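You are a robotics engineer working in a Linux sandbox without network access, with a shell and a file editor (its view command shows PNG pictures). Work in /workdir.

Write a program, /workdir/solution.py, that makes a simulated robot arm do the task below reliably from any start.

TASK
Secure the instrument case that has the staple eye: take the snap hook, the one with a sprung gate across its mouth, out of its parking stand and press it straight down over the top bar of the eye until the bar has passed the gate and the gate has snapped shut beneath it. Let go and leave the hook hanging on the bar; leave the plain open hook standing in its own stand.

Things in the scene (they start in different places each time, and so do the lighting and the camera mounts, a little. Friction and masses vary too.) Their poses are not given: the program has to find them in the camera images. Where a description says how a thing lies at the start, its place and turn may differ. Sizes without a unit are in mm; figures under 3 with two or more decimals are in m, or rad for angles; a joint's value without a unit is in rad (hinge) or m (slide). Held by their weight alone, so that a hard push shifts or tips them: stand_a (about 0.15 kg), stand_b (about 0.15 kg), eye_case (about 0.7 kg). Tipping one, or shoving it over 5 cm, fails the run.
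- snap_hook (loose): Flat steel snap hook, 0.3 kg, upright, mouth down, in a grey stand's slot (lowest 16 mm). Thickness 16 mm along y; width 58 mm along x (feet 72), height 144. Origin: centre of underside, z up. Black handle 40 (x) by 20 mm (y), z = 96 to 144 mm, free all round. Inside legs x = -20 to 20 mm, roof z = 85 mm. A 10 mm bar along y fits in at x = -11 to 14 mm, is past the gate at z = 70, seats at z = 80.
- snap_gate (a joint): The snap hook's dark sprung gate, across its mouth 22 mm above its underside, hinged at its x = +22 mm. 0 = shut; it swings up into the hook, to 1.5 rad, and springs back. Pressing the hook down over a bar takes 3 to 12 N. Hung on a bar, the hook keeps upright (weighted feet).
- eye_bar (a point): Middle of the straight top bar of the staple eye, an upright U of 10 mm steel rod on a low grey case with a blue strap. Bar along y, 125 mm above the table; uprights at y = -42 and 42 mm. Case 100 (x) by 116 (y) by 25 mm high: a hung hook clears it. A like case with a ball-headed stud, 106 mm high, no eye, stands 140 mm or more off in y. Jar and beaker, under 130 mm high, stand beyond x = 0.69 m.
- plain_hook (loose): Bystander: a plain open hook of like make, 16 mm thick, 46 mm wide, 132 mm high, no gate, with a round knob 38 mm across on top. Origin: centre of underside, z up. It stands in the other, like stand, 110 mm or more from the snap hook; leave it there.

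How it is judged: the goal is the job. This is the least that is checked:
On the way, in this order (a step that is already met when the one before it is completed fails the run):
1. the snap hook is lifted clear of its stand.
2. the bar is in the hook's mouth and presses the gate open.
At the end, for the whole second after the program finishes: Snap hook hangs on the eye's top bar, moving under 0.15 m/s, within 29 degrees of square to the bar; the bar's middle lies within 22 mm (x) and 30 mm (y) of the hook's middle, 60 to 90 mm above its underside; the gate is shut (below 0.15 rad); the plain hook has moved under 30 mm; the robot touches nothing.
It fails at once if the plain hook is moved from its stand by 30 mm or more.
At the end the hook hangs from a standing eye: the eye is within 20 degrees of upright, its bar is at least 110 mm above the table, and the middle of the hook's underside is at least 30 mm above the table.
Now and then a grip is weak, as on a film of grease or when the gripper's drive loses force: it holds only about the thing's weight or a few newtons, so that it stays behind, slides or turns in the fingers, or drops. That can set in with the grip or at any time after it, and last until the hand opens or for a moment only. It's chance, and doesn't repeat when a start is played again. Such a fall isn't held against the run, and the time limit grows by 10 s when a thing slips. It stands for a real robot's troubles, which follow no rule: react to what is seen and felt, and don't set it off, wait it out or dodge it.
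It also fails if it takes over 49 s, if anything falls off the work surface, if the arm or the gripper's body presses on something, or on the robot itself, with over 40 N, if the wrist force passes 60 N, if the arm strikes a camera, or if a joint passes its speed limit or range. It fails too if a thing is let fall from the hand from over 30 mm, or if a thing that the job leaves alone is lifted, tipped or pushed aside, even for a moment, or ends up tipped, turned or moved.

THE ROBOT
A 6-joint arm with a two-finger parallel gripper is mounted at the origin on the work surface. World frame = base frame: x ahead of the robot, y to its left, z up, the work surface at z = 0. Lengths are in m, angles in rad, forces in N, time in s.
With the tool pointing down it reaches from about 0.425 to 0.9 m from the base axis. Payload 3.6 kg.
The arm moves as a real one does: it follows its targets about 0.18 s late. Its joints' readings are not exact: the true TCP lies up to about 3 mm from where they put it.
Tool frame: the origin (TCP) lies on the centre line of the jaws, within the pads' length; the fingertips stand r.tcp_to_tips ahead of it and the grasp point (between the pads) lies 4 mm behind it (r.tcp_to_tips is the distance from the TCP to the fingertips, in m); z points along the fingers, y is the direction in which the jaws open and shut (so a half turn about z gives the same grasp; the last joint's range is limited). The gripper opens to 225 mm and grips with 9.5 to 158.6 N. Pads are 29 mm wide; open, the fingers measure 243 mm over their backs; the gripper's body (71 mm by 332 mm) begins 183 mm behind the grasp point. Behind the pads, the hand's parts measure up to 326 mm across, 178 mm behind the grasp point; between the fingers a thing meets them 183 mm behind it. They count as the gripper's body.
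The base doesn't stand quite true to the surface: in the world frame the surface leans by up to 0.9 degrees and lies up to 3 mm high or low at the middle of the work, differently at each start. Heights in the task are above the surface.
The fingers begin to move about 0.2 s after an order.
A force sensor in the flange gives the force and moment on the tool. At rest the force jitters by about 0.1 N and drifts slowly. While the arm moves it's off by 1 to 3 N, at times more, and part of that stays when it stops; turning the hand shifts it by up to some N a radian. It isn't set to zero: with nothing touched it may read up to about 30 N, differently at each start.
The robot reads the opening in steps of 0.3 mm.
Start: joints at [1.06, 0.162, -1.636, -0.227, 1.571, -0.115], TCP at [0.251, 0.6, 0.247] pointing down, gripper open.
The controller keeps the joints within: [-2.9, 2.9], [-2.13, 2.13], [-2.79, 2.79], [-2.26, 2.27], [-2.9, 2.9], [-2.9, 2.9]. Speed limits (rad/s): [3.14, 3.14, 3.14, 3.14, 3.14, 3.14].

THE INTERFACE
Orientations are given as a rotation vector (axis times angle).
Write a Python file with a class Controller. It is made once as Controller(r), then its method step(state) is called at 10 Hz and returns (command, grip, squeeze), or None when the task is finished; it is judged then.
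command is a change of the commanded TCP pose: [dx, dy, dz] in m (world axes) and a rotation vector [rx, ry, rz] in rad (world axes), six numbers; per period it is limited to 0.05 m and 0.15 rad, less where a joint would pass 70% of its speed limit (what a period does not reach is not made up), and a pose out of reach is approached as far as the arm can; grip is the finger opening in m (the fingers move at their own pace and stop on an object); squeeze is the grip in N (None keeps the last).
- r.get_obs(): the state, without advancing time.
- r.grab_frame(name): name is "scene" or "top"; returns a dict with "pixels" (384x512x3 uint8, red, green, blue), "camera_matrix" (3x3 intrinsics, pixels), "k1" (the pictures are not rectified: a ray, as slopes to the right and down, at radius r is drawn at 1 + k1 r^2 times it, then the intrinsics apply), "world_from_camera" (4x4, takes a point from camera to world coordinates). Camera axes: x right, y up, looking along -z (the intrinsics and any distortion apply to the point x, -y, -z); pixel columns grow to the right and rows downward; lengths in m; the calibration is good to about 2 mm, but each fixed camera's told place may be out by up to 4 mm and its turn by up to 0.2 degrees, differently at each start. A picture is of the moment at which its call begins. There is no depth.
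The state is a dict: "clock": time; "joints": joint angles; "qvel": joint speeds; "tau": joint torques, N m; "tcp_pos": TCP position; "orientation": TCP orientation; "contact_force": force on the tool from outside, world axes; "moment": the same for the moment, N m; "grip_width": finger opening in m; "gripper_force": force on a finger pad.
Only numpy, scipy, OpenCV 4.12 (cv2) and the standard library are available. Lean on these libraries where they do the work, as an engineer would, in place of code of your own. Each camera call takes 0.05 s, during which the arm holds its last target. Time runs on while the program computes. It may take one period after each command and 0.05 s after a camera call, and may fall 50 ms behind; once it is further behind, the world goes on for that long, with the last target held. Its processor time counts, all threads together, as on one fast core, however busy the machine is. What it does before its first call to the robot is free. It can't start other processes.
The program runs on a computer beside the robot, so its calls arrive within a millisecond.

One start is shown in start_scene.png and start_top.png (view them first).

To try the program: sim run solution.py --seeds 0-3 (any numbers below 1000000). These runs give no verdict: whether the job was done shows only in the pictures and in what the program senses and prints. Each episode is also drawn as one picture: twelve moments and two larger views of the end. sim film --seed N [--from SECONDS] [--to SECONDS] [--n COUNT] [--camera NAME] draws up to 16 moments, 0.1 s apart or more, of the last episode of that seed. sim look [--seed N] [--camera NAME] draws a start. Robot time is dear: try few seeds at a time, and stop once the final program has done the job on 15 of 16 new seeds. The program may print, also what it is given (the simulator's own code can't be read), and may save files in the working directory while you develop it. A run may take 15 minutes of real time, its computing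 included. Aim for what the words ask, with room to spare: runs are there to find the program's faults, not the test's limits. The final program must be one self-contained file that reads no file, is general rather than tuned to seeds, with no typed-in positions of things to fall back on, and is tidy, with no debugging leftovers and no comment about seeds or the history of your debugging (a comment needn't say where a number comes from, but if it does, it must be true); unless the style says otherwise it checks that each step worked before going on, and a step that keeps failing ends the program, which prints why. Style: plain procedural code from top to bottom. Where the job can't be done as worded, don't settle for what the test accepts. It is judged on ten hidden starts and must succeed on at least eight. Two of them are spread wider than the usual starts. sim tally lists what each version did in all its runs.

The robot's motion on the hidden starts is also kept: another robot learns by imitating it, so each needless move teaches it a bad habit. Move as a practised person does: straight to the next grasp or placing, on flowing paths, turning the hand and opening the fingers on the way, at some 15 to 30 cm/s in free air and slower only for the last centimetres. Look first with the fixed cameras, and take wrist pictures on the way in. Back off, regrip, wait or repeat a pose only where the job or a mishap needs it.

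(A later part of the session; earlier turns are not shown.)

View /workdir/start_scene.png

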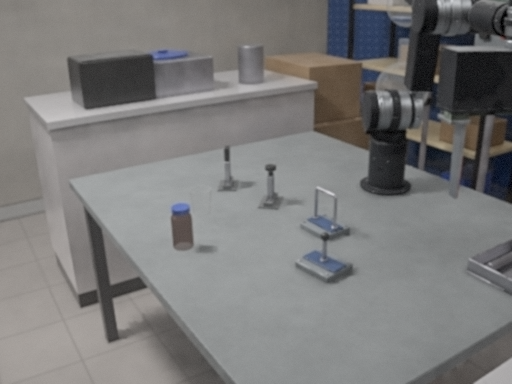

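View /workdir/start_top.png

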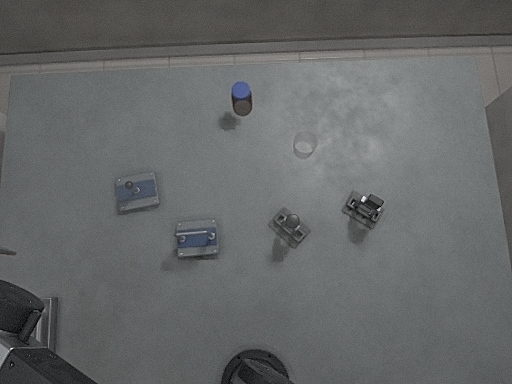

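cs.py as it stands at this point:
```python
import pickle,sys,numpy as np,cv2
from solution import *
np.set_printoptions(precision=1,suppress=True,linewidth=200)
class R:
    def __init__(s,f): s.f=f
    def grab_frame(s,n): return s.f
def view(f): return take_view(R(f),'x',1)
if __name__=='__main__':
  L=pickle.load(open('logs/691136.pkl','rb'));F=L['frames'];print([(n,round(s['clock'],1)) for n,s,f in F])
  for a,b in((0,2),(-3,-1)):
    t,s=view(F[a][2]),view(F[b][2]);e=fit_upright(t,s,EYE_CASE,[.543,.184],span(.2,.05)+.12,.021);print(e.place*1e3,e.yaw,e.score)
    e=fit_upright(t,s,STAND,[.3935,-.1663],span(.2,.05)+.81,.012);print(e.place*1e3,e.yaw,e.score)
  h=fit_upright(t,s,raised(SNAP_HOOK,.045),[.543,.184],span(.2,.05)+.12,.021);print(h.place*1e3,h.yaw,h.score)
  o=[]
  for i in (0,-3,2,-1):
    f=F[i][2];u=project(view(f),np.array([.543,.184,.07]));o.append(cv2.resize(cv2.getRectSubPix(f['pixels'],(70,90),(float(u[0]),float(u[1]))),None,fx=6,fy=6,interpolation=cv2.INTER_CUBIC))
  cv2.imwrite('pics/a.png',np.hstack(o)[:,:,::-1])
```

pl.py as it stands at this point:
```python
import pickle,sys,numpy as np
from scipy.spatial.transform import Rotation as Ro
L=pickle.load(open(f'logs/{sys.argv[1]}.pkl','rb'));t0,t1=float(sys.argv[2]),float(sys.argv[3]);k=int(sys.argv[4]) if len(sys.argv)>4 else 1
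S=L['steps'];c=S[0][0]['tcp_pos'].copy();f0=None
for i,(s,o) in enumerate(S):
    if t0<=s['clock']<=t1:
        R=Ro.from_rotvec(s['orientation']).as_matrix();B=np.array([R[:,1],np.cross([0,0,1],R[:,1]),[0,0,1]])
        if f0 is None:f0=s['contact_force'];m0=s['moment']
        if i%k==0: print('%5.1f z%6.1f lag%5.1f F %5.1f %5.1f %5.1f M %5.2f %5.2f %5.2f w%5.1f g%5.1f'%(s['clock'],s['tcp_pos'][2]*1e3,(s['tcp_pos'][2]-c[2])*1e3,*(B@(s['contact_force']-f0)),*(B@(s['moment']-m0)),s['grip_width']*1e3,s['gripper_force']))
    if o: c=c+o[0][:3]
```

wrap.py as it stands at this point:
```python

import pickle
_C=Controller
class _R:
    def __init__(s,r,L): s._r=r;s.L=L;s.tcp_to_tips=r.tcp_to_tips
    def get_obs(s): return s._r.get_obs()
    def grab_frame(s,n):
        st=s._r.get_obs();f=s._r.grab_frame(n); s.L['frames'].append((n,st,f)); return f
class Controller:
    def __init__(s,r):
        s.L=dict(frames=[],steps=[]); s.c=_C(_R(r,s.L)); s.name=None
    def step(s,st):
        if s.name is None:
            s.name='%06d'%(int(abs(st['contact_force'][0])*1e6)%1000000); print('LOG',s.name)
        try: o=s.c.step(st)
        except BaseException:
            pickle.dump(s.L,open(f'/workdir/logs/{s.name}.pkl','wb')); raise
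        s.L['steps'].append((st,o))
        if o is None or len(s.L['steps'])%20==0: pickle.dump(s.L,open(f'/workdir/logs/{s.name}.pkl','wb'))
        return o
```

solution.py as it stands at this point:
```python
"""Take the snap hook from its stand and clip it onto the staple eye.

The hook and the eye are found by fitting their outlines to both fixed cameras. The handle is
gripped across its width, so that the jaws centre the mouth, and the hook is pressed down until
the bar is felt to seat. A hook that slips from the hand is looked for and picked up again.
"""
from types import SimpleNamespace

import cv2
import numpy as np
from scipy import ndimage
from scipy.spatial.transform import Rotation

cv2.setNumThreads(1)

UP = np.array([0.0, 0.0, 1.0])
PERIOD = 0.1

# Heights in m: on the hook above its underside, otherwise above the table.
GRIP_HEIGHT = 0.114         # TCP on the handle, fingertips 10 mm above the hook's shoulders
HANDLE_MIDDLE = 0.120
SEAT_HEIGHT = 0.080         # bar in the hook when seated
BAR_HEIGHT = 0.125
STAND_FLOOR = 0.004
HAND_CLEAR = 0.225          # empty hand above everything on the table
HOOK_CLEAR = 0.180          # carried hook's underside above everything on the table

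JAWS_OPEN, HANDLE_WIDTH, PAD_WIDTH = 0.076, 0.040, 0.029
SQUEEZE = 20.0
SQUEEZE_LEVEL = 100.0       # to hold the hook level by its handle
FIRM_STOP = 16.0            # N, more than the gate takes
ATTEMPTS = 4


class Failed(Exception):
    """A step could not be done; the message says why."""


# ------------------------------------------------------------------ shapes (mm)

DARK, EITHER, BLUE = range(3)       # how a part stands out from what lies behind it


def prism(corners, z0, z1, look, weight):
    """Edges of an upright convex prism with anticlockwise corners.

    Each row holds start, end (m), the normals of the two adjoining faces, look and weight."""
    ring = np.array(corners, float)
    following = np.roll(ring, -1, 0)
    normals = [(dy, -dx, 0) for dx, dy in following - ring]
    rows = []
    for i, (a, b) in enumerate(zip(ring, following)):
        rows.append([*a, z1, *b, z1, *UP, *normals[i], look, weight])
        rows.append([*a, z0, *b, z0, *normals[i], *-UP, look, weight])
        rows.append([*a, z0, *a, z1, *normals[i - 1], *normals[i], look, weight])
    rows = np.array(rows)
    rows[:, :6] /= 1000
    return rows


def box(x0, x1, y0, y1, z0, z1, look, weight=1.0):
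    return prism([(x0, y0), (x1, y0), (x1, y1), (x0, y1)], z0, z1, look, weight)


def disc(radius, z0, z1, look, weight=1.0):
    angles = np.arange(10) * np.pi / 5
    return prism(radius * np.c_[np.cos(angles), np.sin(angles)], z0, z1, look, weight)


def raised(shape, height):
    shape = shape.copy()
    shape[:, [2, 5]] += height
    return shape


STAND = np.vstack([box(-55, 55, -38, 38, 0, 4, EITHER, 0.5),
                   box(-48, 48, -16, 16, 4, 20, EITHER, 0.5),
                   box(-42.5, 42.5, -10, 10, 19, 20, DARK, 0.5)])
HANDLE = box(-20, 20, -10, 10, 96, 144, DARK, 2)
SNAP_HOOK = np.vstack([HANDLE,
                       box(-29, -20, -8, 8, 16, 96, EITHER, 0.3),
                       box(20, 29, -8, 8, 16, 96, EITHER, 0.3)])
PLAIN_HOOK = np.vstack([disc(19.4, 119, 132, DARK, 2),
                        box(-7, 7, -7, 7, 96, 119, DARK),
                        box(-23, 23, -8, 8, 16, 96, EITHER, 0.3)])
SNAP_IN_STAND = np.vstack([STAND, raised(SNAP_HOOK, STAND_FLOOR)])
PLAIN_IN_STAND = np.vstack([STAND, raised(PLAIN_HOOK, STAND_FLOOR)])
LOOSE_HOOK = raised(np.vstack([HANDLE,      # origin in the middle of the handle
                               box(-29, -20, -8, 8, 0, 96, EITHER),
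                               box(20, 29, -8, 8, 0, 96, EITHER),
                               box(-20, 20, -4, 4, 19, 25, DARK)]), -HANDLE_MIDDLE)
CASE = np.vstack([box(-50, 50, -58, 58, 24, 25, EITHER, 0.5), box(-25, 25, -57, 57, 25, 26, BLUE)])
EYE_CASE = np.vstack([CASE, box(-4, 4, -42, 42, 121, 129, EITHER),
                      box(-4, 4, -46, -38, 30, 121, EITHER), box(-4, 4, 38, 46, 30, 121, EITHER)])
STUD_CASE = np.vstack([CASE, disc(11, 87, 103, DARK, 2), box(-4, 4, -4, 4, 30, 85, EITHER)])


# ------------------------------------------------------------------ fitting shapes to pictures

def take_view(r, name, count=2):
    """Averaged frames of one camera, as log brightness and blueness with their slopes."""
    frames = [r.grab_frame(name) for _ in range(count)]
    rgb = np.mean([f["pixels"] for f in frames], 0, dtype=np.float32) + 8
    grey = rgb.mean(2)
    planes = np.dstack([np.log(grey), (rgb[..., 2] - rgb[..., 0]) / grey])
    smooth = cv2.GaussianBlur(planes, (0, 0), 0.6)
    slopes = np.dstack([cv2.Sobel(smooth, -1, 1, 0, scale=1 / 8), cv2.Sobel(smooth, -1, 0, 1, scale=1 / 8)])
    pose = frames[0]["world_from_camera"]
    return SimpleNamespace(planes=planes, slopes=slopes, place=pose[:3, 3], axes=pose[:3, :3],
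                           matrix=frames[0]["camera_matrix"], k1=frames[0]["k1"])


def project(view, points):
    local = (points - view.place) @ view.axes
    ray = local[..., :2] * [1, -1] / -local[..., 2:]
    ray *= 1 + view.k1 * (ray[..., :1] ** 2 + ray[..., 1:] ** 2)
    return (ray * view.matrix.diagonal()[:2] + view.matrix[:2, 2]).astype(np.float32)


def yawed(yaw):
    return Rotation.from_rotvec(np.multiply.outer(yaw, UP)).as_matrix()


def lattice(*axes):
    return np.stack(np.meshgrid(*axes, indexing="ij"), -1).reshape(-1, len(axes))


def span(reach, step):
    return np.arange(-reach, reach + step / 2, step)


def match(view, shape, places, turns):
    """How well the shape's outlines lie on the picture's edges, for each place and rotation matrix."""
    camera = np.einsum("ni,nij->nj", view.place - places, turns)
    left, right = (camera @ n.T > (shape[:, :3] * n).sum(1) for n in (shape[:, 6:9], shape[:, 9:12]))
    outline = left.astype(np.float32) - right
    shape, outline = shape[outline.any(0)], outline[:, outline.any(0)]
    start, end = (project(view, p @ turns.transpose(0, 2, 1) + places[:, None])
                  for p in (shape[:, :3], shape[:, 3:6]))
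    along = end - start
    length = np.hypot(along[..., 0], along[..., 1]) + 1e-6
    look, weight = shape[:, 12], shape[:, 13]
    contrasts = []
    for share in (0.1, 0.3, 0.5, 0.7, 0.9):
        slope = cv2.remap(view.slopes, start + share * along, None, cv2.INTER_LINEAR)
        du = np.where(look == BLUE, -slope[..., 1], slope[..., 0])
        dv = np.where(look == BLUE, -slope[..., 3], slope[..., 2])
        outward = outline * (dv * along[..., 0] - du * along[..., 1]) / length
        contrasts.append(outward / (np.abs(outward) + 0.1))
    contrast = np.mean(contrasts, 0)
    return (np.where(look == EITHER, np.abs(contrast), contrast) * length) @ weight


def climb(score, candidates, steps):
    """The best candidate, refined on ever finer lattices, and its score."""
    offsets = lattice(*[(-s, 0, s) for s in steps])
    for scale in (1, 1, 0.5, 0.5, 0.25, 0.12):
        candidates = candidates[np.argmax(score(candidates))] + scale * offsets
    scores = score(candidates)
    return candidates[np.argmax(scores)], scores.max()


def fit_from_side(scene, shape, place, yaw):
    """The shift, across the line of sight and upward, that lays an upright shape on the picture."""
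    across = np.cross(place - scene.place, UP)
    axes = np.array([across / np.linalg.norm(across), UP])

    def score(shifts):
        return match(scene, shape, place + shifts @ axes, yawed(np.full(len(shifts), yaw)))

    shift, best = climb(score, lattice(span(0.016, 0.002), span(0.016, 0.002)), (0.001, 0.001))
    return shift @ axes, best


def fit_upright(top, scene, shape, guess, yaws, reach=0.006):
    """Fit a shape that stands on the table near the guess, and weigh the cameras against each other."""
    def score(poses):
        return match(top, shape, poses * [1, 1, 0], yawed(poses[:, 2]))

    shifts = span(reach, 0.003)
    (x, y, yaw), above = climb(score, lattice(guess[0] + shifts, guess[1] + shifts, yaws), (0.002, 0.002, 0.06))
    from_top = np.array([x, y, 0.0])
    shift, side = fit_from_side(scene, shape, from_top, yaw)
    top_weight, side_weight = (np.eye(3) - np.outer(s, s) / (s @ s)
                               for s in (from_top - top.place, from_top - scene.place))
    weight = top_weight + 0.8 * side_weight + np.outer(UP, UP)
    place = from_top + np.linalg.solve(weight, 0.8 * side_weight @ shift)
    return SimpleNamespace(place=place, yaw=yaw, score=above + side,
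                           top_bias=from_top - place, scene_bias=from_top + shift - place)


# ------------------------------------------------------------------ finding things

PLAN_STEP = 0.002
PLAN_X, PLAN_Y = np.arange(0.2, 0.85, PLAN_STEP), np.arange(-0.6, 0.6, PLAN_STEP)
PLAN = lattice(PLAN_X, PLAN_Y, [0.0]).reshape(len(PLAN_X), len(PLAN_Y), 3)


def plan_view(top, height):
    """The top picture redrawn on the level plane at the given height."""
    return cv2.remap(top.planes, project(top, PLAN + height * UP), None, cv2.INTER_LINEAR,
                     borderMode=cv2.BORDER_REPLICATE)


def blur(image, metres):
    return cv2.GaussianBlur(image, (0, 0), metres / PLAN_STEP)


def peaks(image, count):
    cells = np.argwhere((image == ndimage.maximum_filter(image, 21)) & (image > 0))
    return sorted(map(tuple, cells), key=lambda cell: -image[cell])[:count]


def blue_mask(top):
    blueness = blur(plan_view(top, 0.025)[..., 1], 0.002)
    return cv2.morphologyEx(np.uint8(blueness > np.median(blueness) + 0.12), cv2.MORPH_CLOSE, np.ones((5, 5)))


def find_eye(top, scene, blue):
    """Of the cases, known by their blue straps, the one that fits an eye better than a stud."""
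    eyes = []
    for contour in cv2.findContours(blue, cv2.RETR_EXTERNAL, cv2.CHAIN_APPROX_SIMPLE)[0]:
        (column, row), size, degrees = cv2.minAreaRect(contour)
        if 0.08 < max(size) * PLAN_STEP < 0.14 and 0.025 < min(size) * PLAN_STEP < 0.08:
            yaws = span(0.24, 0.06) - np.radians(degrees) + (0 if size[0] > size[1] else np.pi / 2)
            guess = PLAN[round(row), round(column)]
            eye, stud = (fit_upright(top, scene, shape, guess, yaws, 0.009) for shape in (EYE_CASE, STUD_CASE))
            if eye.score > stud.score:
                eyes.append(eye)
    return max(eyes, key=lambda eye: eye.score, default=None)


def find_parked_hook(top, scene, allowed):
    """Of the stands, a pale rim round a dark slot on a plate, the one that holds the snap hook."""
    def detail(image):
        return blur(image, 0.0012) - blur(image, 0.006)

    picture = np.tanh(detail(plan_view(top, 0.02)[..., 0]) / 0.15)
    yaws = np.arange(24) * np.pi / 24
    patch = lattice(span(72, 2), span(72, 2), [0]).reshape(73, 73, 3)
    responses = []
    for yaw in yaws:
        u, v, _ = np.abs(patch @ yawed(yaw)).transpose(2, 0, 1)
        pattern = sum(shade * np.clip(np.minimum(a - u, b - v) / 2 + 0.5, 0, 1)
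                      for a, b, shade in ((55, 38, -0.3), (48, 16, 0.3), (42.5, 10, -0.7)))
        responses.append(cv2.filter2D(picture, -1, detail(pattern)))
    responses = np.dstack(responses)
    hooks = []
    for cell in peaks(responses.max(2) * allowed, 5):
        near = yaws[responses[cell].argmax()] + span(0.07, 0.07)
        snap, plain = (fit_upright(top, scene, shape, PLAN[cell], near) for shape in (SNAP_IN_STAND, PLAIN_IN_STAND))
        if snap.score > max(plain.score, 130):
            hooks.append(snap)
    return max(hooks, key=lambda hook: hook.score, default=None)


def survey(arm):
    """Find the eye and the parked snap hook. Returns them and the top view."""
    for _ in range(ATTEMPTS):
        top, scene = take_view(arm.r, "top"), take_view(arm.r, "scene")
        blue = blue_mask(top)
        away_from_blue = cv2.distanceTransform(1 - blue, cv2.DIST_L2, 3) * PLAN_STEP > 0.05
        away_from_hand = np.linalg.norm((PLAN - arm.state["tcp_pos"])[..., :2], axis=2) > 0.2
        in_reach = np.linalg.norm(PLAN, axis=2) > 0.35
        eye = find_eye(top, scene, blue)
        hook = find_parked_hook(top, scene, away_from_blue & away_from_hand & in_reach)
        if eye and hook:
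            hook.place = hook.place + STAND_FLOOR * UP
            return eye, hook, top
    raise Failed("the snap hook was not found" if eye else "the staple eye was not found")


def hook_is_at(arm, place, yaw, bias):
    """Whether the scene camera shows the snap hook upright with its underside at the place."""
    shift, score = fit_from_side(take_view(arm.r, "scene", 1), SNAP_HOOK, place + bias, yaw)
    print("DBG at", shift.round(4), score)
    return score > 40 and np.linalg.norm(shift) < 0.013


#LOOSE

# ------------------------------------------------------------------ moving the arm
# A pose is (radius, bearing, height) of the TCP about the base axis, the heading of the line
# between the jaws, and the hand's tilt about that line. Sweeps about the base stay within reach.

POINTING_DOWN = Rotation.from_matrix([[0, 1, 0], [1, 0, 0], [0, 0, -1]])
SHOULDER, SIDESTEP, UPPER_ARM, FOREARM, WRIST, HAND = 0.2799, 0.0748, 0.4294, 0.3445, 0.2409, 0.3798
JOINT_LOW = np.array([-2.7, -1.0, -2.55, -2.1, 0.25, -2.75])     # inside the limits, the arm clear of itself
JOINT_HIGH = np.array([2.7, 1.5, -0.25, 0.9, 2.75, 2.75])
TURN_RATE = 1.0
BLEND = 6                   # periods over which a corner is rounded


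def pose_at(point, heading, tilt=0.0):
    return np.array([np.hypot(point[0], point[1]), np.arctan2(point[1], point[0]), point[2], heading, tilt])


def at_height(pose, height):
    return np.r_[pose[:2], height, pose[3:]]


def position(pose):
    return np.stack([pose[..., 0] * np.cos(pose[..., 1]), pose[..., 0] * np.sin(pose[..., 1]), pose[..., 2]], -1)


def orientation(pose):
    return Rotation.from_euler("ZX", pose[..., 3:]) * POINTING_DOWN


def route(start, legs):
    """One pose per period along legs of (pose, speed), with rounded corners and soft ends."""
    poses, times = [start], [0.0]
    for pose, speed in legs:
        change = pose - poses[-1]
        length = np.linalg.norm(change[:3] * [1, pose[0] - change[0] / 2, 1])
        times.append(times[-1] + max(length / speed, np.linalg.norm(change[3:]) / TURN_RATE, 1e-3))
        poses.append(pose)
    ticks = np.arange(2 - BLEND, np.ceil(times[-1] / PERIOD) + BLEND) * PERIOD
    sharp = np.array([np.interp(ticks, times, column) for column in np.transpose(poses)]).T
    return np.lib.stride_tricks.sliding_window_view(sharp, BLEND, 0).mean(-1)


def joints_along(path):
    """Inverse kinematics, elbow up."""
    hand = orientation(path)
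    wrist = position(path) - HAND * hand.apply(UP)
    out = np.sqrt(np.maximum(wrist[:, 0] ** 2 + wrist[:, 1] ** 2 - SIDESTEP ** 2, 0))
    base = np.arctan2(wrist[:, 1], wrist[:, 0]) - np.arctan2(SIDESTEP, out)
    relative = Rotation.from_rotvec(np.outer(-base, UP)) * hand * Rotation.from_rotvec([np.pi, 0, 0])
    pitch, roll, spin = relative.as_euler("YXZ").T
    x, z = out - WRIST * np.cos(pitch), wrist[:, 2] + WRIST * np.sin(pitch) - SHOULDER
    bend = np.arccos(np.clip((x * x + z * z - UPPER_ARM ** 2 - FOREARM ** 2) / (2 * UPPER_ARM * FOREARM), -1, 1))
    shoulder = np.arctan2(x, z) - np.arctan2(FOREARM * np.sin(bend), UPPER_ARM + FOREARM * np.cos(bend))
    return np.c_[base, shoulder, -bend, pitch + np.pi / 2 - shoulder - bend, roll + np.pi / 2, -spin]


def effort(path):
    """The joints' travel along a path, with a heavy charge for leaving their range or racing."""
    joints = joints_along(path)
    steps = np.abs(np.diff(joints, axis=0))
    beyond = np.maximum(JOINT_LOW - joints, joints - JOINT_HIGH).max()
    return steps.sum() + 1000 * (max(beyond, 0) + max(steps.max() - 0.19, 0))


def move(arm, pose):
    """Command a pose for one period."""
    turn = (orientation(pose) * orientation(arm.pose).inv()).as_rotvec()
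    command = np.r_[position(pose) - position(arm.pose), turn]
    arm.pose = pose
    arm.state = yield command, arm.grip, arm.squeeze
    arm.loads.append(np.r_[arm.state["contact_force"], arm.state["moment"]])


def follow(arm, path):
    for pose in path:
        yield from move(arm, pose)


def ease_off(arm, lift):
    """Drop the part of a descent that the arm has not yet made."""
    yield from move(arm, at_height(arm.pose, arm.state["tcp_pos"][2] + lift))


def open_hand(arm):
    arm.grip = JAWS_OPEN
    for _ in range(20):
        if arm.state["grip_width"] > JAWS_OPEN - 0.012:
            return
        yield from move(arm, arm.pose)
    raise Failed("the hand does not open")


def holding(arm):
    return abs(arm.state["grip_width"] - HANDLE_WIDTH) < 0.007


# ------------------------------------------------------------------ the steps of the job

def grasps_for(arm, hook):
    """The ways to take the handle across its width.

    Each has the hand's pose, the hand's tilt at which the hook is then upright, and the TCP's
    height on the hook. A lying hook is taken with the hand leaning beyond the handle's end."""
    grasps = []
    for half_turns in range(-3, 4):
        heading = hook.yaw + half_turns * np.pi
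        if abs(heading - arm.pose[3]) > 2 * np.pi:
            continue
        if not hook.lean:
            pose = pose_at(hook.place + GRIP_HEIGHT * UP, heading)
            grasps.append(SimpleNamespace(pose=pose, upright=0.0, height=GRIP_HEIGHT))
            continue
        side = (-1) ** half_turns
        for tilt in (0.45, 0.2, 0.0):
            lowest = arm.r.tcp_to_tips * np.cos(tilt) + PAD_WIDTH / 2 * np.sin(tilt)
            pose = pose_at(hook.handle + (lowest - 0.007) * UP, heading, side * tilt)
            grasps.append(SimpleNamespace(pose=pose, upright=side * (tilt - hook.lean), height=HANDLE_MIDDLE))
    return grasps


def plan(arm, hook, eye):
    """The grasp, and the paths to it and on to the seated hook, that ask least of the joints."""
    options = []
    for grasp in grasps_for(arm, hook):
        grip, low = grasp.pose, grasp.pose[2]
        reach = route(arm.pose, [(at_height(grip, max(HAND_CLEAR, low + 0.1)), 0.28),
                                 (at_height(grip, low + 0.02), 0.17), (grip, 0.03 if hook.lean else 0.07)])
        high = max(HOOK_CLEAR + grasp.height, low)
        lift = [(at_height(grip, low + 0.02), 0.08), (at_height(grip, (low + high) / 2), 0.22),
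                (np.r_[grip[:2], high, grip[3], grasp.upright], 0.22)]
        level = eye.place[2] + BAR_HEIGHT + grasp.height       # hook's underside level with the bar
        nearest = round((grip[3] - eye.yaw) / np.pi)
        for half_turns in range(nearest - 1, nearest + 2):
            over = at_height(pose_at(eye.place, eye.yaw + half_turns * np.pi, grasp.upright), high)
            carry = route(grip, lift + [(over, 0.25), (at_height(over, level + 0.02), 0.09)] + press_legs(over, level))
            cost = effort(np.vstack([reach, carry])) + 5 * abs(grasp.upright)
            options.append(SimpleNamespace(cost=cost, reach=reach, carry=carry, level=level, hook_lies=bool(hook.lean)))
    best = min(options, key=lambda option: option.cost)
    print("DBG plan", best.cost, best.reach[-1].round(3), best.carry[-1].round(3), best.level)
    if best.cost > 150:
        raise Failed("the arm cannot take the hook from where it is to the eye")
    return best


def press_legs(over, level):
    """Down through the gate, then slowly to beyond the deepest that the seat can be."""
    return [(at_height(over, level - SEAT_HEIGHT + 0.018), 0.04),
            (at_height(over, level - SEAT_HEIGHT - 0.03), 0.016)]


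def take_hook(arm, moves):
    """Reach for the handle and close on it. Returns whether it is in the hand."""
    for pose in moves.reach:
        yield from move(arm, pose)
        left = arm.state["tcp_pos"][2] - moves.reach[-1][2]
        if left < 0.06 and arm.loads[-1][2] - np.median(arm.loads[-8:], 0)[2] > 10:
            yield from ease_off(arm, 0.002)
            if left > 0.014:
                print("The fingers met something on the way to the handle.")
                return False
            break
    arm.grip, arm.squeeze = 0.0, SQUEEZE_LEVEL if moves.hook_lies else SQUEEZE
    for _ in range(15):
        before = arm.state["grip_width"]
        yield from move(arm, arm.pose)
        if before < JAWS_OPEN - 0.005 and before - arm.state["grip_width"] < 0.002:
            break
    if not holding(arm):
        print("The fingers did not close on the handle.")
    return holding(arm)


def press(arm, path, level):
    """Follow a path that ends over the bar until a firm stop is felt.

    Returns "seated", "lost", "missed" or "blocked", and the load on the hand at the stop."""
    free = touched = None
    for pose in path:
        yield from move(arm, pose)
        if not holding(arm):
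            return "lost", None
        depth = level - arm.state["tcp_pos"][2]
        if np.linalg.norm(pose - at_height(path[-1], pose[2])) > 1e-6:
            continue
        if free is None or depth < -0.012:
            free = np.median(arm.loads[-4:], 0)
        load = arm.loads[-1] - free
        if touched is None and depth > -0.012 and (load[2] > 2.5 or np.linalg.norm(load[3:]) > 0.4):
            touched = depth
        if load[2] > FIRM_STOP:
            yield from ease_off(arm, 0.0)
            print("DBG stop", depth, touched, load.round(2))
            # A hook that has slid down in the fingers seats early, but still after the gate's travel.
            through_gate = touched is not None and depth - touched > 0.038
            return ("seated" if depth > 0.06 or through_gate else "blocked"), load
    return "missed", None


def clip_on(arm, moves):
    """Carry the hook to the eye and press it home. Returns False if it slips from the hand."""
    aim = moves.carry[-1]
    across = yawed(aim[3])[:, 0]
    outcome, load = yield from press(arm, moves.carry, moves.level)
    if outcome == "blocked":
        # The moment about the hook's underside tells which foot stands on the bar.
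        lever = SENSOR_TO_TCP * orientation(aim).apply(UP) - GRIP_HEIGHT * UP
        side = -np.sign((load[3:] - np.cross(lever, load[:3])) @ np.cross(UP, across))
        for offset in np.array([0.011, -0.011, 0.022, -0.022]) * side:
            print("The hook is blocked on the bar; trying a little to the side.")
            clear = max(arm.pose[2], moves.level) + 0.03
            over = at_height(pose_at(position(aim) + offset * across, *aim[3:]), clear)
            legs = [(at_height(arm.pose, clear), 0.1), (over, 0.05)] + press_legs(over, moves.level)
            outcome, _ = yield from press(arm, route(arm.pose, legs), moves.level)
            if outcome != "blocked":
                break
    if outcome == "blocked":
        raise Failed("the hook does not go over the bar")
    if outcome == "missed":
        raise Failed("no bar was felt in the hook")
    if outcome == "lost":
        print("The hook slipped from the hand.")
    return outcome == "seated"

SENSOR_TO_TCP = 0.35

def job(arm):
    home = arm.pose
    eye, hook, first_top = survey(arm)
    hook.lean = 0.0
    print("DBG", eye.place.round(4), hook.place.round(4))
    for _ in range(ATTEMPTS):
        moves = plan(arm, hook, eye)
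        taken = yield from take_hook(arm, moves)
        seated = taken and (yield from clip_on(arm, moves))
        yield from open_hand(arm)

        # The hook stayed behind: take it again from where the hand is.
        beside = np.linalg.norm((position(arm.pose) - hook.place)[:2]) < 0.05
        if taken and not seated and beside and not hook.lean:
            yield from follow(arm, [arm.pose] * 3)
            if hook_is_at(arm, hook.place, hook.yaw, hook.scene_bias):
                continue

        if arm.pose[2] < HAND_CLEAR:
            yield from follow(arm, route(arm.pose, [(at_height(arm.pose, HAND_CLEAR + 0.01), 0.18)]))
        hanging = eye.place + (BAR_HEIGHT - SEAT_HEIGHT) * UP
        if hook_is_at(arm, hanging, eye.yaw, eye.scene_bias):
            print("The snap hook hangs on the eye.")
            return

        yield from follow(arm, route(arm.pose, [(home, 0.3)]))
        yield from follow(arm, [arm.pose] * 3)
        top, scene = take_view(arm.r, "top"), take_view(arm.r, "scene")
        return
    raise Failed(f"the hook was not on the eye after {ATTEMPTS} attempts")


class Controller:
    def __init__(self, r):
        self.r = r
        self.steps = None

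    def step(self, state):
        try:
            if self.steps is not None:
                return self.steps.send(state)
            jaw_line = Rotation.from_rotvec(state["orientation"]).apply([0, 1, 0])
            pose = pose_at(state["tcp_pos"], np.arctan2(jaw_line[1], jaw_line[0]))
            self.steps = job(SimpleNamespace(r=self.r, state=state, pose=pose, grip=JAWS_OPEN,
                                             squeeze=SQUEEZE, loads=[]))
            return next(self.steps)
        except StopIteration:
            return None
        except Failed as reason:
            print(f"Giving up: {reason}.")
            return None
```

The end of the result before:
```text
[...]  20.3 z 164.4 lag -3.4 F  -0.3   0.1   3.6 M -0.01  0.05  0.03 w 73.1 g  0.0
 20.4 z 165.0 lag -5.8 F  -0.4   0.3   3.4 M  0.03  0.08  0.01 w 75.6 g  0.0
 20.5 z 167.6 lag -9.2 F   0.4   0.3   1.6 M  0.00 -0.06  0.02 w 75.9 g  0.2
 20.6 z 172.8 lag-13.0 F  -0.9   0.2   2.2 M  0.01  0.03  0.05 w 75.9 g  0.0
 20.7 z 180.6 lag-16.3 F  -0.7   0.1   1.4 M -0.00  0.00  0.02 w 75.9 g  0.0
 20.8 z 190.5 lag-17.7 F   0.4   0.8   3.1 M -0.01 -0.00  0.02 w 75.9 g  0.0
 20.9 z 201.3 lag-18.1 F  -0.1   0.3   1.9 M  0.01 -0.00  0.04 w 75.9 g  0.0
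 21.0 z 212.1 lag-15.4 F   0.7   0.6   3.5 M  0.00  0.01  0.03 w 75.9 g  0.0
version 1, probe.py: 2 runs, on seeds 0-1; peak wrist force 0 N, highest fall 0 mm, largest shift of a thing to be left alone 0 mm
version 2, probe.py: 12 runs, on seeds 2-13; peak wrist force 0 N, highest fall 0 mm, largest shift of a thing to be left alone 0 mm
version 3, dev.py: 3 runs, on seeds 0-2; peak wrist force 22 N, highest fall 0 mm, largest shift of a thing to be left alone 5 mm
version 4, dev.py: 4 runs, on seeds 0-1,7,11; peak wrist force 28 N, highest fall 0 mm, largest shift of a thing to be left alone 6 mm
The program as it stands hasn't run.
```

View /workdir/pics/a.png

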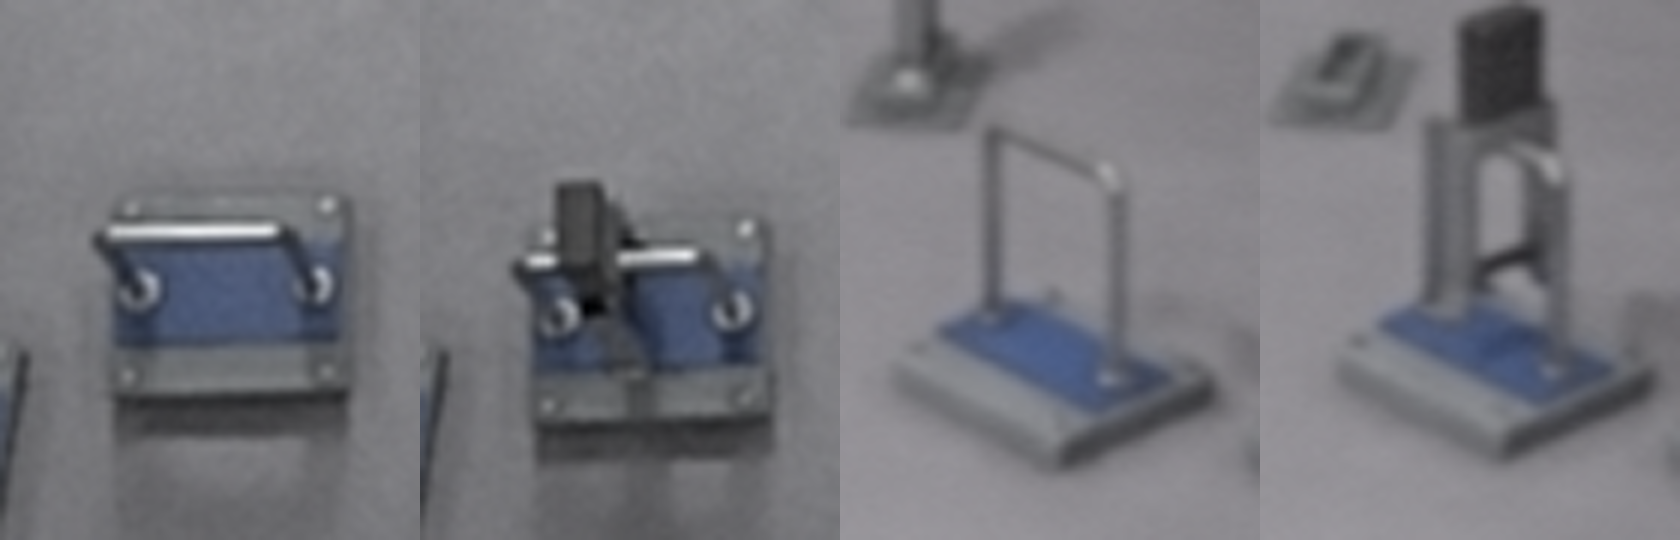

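```bash
cd /workdir; python3 - <<'E'
s=open('solution.py').read()
a=s.index('def press(arm');b=s.index('def clip_on')
s=s[:a]+'''def press(arm, path, level):
    """Follow a path that ends down over the bar, until a firm stop is felt.

    Returns "seated", "lost", "missed" or "blocked", and the side on which the bar was felt."""
    aim = path[-1]
    across = yawed(aim[3])[:, 0]
    lever = SENSOR_TO_TCP * orientation(aim).apply(UP) - 0.08 * UP
    moment_per_newton = np.cross(lever, across)
    free = touched = None
    yielded, limit = 0.0, FIRM_STOP
    for pose in path:
        yield from move(arm, pose_at(position(pose) + yielded * across, *pose[3:]))
        if not holding(arm):
            return "lost", 0
        if not np.allclose(pose, at_height(aim, pose[2])):
            continue
        depth = level - arm.state["tcp_pos"][2]
        if free is None or depth < -0.012:
            free = np.median(arm.loads[-4:], 0)
            if arm.loads[-1][2] - free[2] < limit:
                continue
        load = arm.loads[-1] - free
        sideways = load[3:] @ moment_per_newton / (moment_per_newton @ moment_per_newton)

        if load[2] > limit:
            yield from ease_off(arm, 0.002)
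            print("DBG stop", depth, touched, load.round(2), yielded, limit)
            # A hook that has slid down in the fingers seats early, but still after the gate's travel.
            if depth > 0.06 or (touched is not None and depth - touched > 0.04):
                return "seated", 0
            return "blocked", -np.sign((load[3:] - np.cross(lever, load[:3])) @ np.cross(UP, across))
        if touched is None and (load[2] > 2.5 or abs(sideways) > 1.0):
            touched = depth
        if touched is not None and depth - touched > 0.035 and load[2] < 1.5:
            limit = LIGHT_STOP

        # The gate pushes the bar sideways: give way, so that the case is not shoved.
        excess = sideways - np.clip(sideways, -0.4, 0.4)
        yielded = np.clip(yielded + np.clip(0.002 * excess, -0.003, 0.003), -0.014, 0.014)
    return "missed", 0


'''+s[b:]
s=s.replace('outcome, load = yield','outcome, side = yield')
a=s.index('        # The moment about the hook');b=s.index('        for offset in')
s=s[:a]+s[b:]
s=s.replace('SENSOR_TO_TCP = 0.35\n','').replace('ATTEMPTS = 4','LIGHT_STOP = 6.0            # N, once the gate has let go\nSENSOR_TO_TCP = 0.32\nATTEMPTS = 6')
s=s.replace('return score > 40 and np.linalg.norm(shift) < 0.013','return score > 42 and np.linalg.norm(shift) < tolerance').replace('yaw, bias):','yaw, bias, tolerance):').replace('hook.scene_bias):','hook.scene_bias, 0.008):').replace('eye.scene_bias):','eye.scene_bias, 0.025):')
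s=s.replace('''        reach = route(arm.pose, [(at_height(grip, max(HAND_CLEAR, low + 0.1)), 0.28),
                                 (at_height(grip, low + 0.02), 0.17), (grip, 0.03 if hook.lean else 0.07)])
''','''        descent = [(at_height(grip, low + 0.02), 0.17), (grip, 0.03 if hook.lean else 0.07)]
        far = np.linalg.norm((position(grip) - position(arm.pose))[:2]) > 0.02
        above = at_height(grip, max(HAND_CLEAR, low + 0.1) if far else arm.pose[2])
        reach = route(arm.pose, [(above, 0.28)] + descent)
''')
open('solution.py','w').write(s)
w=open('wrap.py').read()
w=w.replace("        s.L['steps'].append","""        if o is not None and DROP is not None:
            b=np.arctan2(st['tcp_pos'][1],st['tcp_pos'][0])
            if not hasattr(s,'dn'):
                s.dn=0; s.db=np.random.default_rng(int(s.name)+DROP).uniform(-.3,.25)
            if s.dn==0 and abs(st['grip_width']-.04)<.003 and st['tcp_pos'][2]>.26 and b>s.db: s.dn=1; print('INJECT drop',st['clock'],st['tcp_pos'])
            if 0<s.dn<=2: s.dn+=1; o=(o[0],.05,o[2])
        s.L['steps'].append""")
open('wrap.py','w').write(w)
E
mk(){ (cat solution.py; echo "DROP=$1"; cat wrap.py) > dev.py; }; mk None; sim run dev.py --seeds 7,3; mk 0; sim run dev.py --seeds 2,4,5,6
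```

```text
seed 7: ran (14.57 s, 0.32 s of it while the program computed)
  peaks (forces smoothed over 0.04 s; joint_speed as a share of its limit): {'wrist_N': 20.73, 'joint_speed': 0.29}
  printed:
    LOG 691136
    DBG [5.432e-01 1.845e-01 3.000e-04] [ 0.3935 -0.1663  0.0046]
    DBG plan 8.817494938628675 [ 0.427 -0.4    0.119 -2.334  0.   ] [ 0.574  0.327  0.129 -3.017  0.   ] 0.23926880558946395
    DBG stop 0.07187598318755356 0.014078898288822694 [-5.57 -1.76 17.8  -0.36  2.28  0.  ] -0.010014227258190353 6.0
    DBG at [-0.0027  0.0019  0.0032] 91.75000184774399
    The snap hook hangs on the eye.
seed 3: ran (15.24 s, 0.29 s of it while the program computed)
  peaks (forces smoothed over 0.04 s; joint_speed as a share of its limit): {'wrist_N': 15.05, 'joint_speed': 0.21}
  printed:
    LOG 229580
    DBG [ 0.5634  0.148  -0.0017] [ 0.5048 -0.2058  0.0027]
    DBG plan 7.167517829899507 [ 0.545 -0.387  0.117 -1.993  0.   ] [ 0.582  0.257  0.127 -0.005  0.   ] 0.2373296554921528
    DBG stop 0.0727620855337057 0.015934129891960025 [ 1.7   0.3   8.31 -0.13 -0.69  0.01] -0.009184507221124657 6.0
    DBG at [ 0.0028 -0.0019  0.0014] 81.62974614650011
    The snap hook hangs on the eye.
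seed 3 drawn, picture: /workdir/pics/film_23_3.png
seed 7 drawn, picture: /workdir/pics/film_23_7.png
2 run
seed 2: ran (14.8 s, 0.25 s of it while the program computed)
  peaks (forces smoothed over 0.04 s; joint_speed as a share of its limit): {'wrist_N': 9.68, 'joint_speed': 0.22}
  printed:
    LOG 511145
    DBG [ 0.6051  0.357  -0.0016] [ 0.5002 -0.2502  0.0011]
    DBG plan 8.510655125607974 [ 0.559 -0.464  0.115 -2.455  0.   ] [ 0.703  0.533  0.127 -2.93   0.   ] 0.23737379173317763
    INJECT drop 9.15 [0.64112812 0.15154556 0.29547474]
    The hook slipped from the hand.
    DBG at [-0.0139  0.0109 -0.0145] 14.654674583300949
seed 4: ran (12.41 s, 0.26 s of it while the program computed)
  peaks (forces smoothed over 0.04 s; joint_speed as a share of its limit): {'wrist_N': 10.51, 'joint_speed': 0.19}
  printed:
    LOG 477524
    DBG [ 0.626   0.2383 -0.001 ] [ 0.5561 -0.3948  0.0056]
    DBG plan 7.029028240750639 [ 0.682 -0.617  0.12  -2.502  0.   ] [ 0.67   0.364  0.128 -2.735  0.   ] 0.23802874063149307
    INJECT drop 10.2583 [0.65987014 0.13682462 0.29689867]
    The hook slipped from the hand.
    DBG at [ 0.0048 -0.0032  0.01  ] 59.61088241487741
    The snap hook hangs on the eye.
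seed 5: ran (13.52 s, 0.27 s of it while the program computed)
  peaks (forces smoothed over 0.04 s; joint_speed as a share of its limit): {'wrist_N': 9.67, 'joint_speed': 0.23}
  printed:
    LOG 059649
    DBG [ 0.493   0.1729 -0.0007] [ 0.4035 -0.2223  0.0037]
    DBG plan 8.345776367326138 [ 0.461 -0.504  0.118 -2.457  0.   ] [ 0.522  0.337  0.128 -2.821  0.   ] 0.2382742866089287
    INJECT drop 7.9667 [ 0.48465504 -0.04496188  0.29202603]
    The hook slipped from the hand.
    DBG at [-0.0152  0.0114 -0.0148] 14.77986036017537
seed 6: ran (14.7 s, 0.35 s of it while the program computed)
  peaks (forces smoothed over 0.04 s; joint_speed as a share of its limit): {'wrist_N': 9.82, 'joint_speed': 0.18}
  printed:
    LOG 938855
    DBG [ 0.5482  0.1842 -0.002 ] [ 0.608  -0.3725  0.0043]
    DBG plan 7.550241248270946 [ 0.713 -0.55   0.118 -2.447  0.   ] [ 0.578  0.324  0.127 -2.774  0.   ] 0.2370221168131721
    INJECT drop 8.85 [ 0.6462537  -0.15967633  0.296115  ]
    The hook slipped from the hand.
    DBG at [-0.0144  0.0101 -0.0125] 6.52215532362461
seed 2 drawn, picture: /workdir/pics/film_27_2.png
seed 4 drawn, picture: /workdir/pics/film_27_4.png
seed 5 drawn, picture: /workdir/pics/film_27_5.png
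seed 6 drawn, picture: /workdir/pics/film_27_6.png
4 run
```

```bash
cd /workdir; cat > dr.py <<'E'
from cs import *
rows=[]
for nm in sys.argv[1:]:
    F=pickle.load(open(f'logs/{nm}.pkl','rb'))['frames']
    t=[f for n,s,f in F if n=='top'];s=[f for n,s,f in F if n=='scene']
    rows.append(np.hstack([cv2.resize(t[-1]['pixels'][100:290,90:420],None,fx=2.5,fy=2.5,interpolation=2),cv2.resize(s[-1]['pixels'][125:315,150:420],None,fx=2.5,fy=2.5,interpolation=2)]))
cv2.imwrite('pics/a.png',np.vstack(rows)[:,:,::-1])
E
python3 dr.py 511145 477524 059649 938855; python3 pl.py 691136 9.6 12.5; python3 pl.py 229580 10 13; sim tally
```

View /workdir/pics/a.png

```text
  9.6 z 232.9 lag  7.1 F   0.0   0.0   0.0 M  0.00  0.00  0.00 w 39.9 g 19.9
  9.7 z 228.9 lag  7.2 F  -0.1   1.1  -0.4 M  0.00 -0.01 -0.02 w 39.9 g 19.9
  9.8 z 225.2 lag  7.5 F   0.2   1.4   2.3 M -0.00 -0.08 -0.01 w 39.9 g 19.9
  9.9 z 221.3 lag  7.6 F  -0.6   1.3   3.1 M  0.02  0.11 -0.01 w 39.9 g 19.9
 10.0 z 217.4 lag  7.7 F  -1.3  -0.0   3.3 M  0.00  0.41  0.00 w 39.9 g 19.9
 10.1 z 213.4 lag  7.7 F  -1.6   1.0   3.3 M -0.00  0.65 -0.01 w 39.9 g 20.0
 10.2 z 209.3 lag  7.6 F  -1.2   0.3   3.0 M  0.01  0.82 -0.02 w 39.9 g 20.0
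 10.3 z 205.1 lag  7.4 F  -1.5   0.6   2.6 M  0.02  0.87 -0.02 w 39.9 g 20.0
 10.4 z 201.0 lag  7.2 F  -1.4   1.0   3.4 M  0.01  0.86 -0.01 w 39.9 g 20.0
 10.5 z 196.8 lag  7.1 F  -1.7   1.2   2.6 M  0.00  0.79 -0.02 w 39.9 g 19.9
 10.6 z 192.8 lag  6.9 F  -3.9   1.2   0.7 M  0.00  1.75 -0.00 w 40.2 g 20.0
 10.7 z 187.9 lag  5.5 F   2.6   0.5  -0.6 M  0.04 -0.67 -0.00 w 39.9 g 19.9
 10.8 z 184.5 lag  5.1 F   1.2   0.4   0.0 M -0.01 -0.46 -0.01 w 39.9 g 19.9
 10.9 z 181.8 lag  5.1 F  -0.6   0.7  -0.5 M  0.01  0.05 -0.00 w 39.9 g 19.9
 11.0 z 179.1 lag  4.6 F  -0.7   0.2  -1.0 M -0.02 -0.02 -0.00 w 39.9 g 19.9
 11.1 z 176.7 lag  4.0 F  -0.0   0.5  -1.2 M  0.01 -0.02  0.02 w 39.9 g 19.9
 11.2 z 174.5 lag  3.5 F   0.6   1.2  -0.5 M  0.00 -0.03  0.01 w 39.9 g 19.9
 11.3 z 172.7 lag  3.3 F  -0.2   1.4  -0.3 M  0.01 -0.00 -0.01 w 39.9 g 19.9
 11.4 z 171.1 lag  3.2 F  -0.1   1.2  -0.7 M -0.00  0.01 -0.01 w 39.9 g 19.9
 11.5 z 169.4 lag  3.2 F  -0.0   1.1  -0.6 M  0.00 -0.01 -0.00 w 39.9 g 19.9
 11.6 z 167.8 lag  3.2 F  -0.2   1.5  -0.3 M  0.00  0.01 -0.00 w 39.9 g 19.9
 11.7 z 167.4 lag  4.3 F   5.5   1.7  17.0 M  0.04 -2.31 -0.01 w 39.9 g 19.8
 11.8 z 167.1 lag -2.3 F   4.3   3.7  16.8 M  0.98 -1.91  0.03 w 39.9 g 20.0
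 11.9 z 167.1 lag -2.3 F   4.1   3.6  17.0 M  0.96 -1.89  0.02 w 39.9 g 20.0
 12.0 z 166.7 lag -2.7 F   3.3   0.2  24.5 M -0.10 -1.55  0.02 w 39.9 g 20.0
 12.1 z 165.5 lag -3.9 F  -0.9   0.6   3.2 M -0.01  0.12  0.00 w 48.2 g  0.1
 12.2 z 164.7 lag -4.7 F  -0.2   1.4   1.0 M  0.04 -0.03  0.00 w 61.2 g  0.0
 12.3 z 165.7 lag -3.7 F  -0.4   1.0   2.1 M -0.01  0.02 -0.01 w 73.1 g  0.0
 12.4 z 167.0 lag -5.4 F  -0.2   1.1   1.3 M -0.00  0.00 -0.00 w 75.6 g  0.0
 10.1 z 237.0 lag  7.2 F   0.0   0.0   0.0 M  0.00  0.00  0.00 w 39.9 g 20.0
 10.2 z 233.0 lag  7.2 F  -0.1  -0.1   0.2 M -0.02 -0.01  0.00 w 39.9 g 20.0
 10.3 z 229.0 lag  7.2 F  -0.1  -1.3   0.8 M -0.00 -0.03 -0.00 w 39.9 g 20.0
 10.4 z 225.1 lag  7.3 F  -0.9   0.4   2.8 M  0.01  0.32  0.01 w 39.9 g 20.0
 10.5 z 221.4 lag  7.6 F  -1.7  -0.1   5.2 M  0.10  0.27 -0.03 w 39.9 g 20.0
 10.6 z 217.4 lag  7.6 F  -2.0  -0.4   5.4 M  0.02  0.77 -0.00 w 39.9 g 20.0
 10.7 z 213.1 lag  7.3 F  -2.1  -1.2   5.3 M -0.10  1.08 -0.01 w 39.9 g 20.0
 10.8 z 208.5 lag  6.7 F  -2.5   0.2   4.1 M -0.03  0.83  0.02 w 39.9 g 20.0
 10.9 z 203.1 lag  5.4 F  -1.7  -0.4   2.5 M -0.01  0.64 -0.02 w 39.9 g 20.0
 11.0 z 197.6 lag  3.8 F  -0.1  -0.3   1.3 M  0.03  0.49 -0.01 w 39.9 g 20.0
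 11.1 z 193.8 lag  4.0 F   1.1  -0.3  -0.1 M -0.01 -0.70  0.00 w 39.9 g 20.0
 11.2 z 191.1 lag  5.3 F   1.4   0.6  -0.8 M  0.03 -0.55  0.01 w 39.9 g 20.0
 11.3 z 189.7 lag  7.6 F  -1.0  -0.3  -0.9 M -0.02  0.10  0.01 w 39.9 g 20.0
 11.4 z 188.2 lag  9.3 F   0.0  -0.4   1.0 M -0.01 -0.05  0.00 w 39.9 g 20.0
 11.5 z 184.1 lag  8.1 F  -0.7  -0.5  -0.0 M -0.02  0.01 -0.00 w 39.9 g 20.0
 11.6 z 180.1 lag  6.4 F  -0.3  -0.3  -0.1 M -0.02 -0.01 -0.01 w 39.9 g 20.0
 11.7 z 176.7 lag  5.2 F  -0.0   0.0  -0.1 M -0.02 -0.01 -0.01 w 39.9 g 20.0
 11.8 z 174.0 lag  4.1 F  -0.6  -0.3  -0.1 M  0.00 -0.01 -0.01 w 39.9 g 20.0
 11.9 z 171.9 lag  3.5 F   0.5  -0.2   0.0 M -0.01 -0.01 -0.01 w 39.9 g 20.0
 12.0 z 170.0 lag  3.3 F   0.1   0.0  -0.2 M  0.00 -0.01  0.02 w 39.9 g 20.0
 12.1 z 168.4 lag  3.3 F   0.1  -0.3   0.1 M -0.03 -0.01 -0.01 w 39.9 g 20.0
 12.2 z 166.7 lag  3.2 F  -0.1  -0.5   0.5 M -0.01 -0.01  0.02 w 39.9 g 20.0
 12.3 z 165.1 lag  3.2 F  -0.2  -0.1   3.1 M -0.02 -0.24  0.00 w 39.9 g 20.0
 12.4 z 164.6 lag  4.3 F   1.3  -0.2   8.9 M -0.12 -0.71  0.01 w 39.9 g 20.0
 12.5 z 164.2 lag -2.4 F   3.1  -0.6   9.8 M -0.14 -1.38  0.03 w 39.9 g 20.0
 12.6 z 164.2 lag -2.4 F   2.4  -0.4   9.8 M -0.14 -1.24 -0.00 w 39.9 g 20.0
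 12.7 z 164.0 lag -2.5 F   4.3  -0.0  18.9 M  0.04 -2.01  0.02 w 39.9 g 20.0
 12.8 z 162.5 lag -4.1 F  -0.1  -0.0   5.3 M  0.03  0.02 -0.00 w 48.2 g  0.0
 12.9 z 161.8 lag -4.8 F  -0.6  -0.8   3.1 M -0.08  0.14  0.01 w 61.2 g  0.1
 13.0 z 162.7 lag -3.8 F   0.1  -0.1   3.7 M -0.00 -0.01 -0.01 w 73.1 g  0.0
version 1, probe.py: 2 runs, on seeds 0-1; peak wrist force 0 N, highest fall 0 mm, largest shift of a thing to be left alone 0 mm
version 2, probe.py: 12 runs, on seeds 2-13; peak wrist force 0 N, highest fall 0 mm, largest shift of a thing to be left alone 0 mm
version 3, dev.py: 3 runs, on seeds 0-2; peak wrist force 22 N, highest fall 0 mm, largest shift of a thing to be left alone 5 mm
version 4, dev.py: 4 runs, on seeds 0-1,7,11; peak wrist force 28 N, highest fall 0 mm, largest shift of a thing to be left alone 6 mm
version 5, dev.py: 2 runs, on seeds 3,7; peak wrist force 21 N, highest fall 0 mm, largest shift of a thing to be left alone 4 mm
version 6, dev.py: 4 runs, on seeds 2,4-6; peak wrist force 10 N, highest fall 157 mm, largest shift of a thing to be left alone 4 mm
The program as it stands hasn't run.
```

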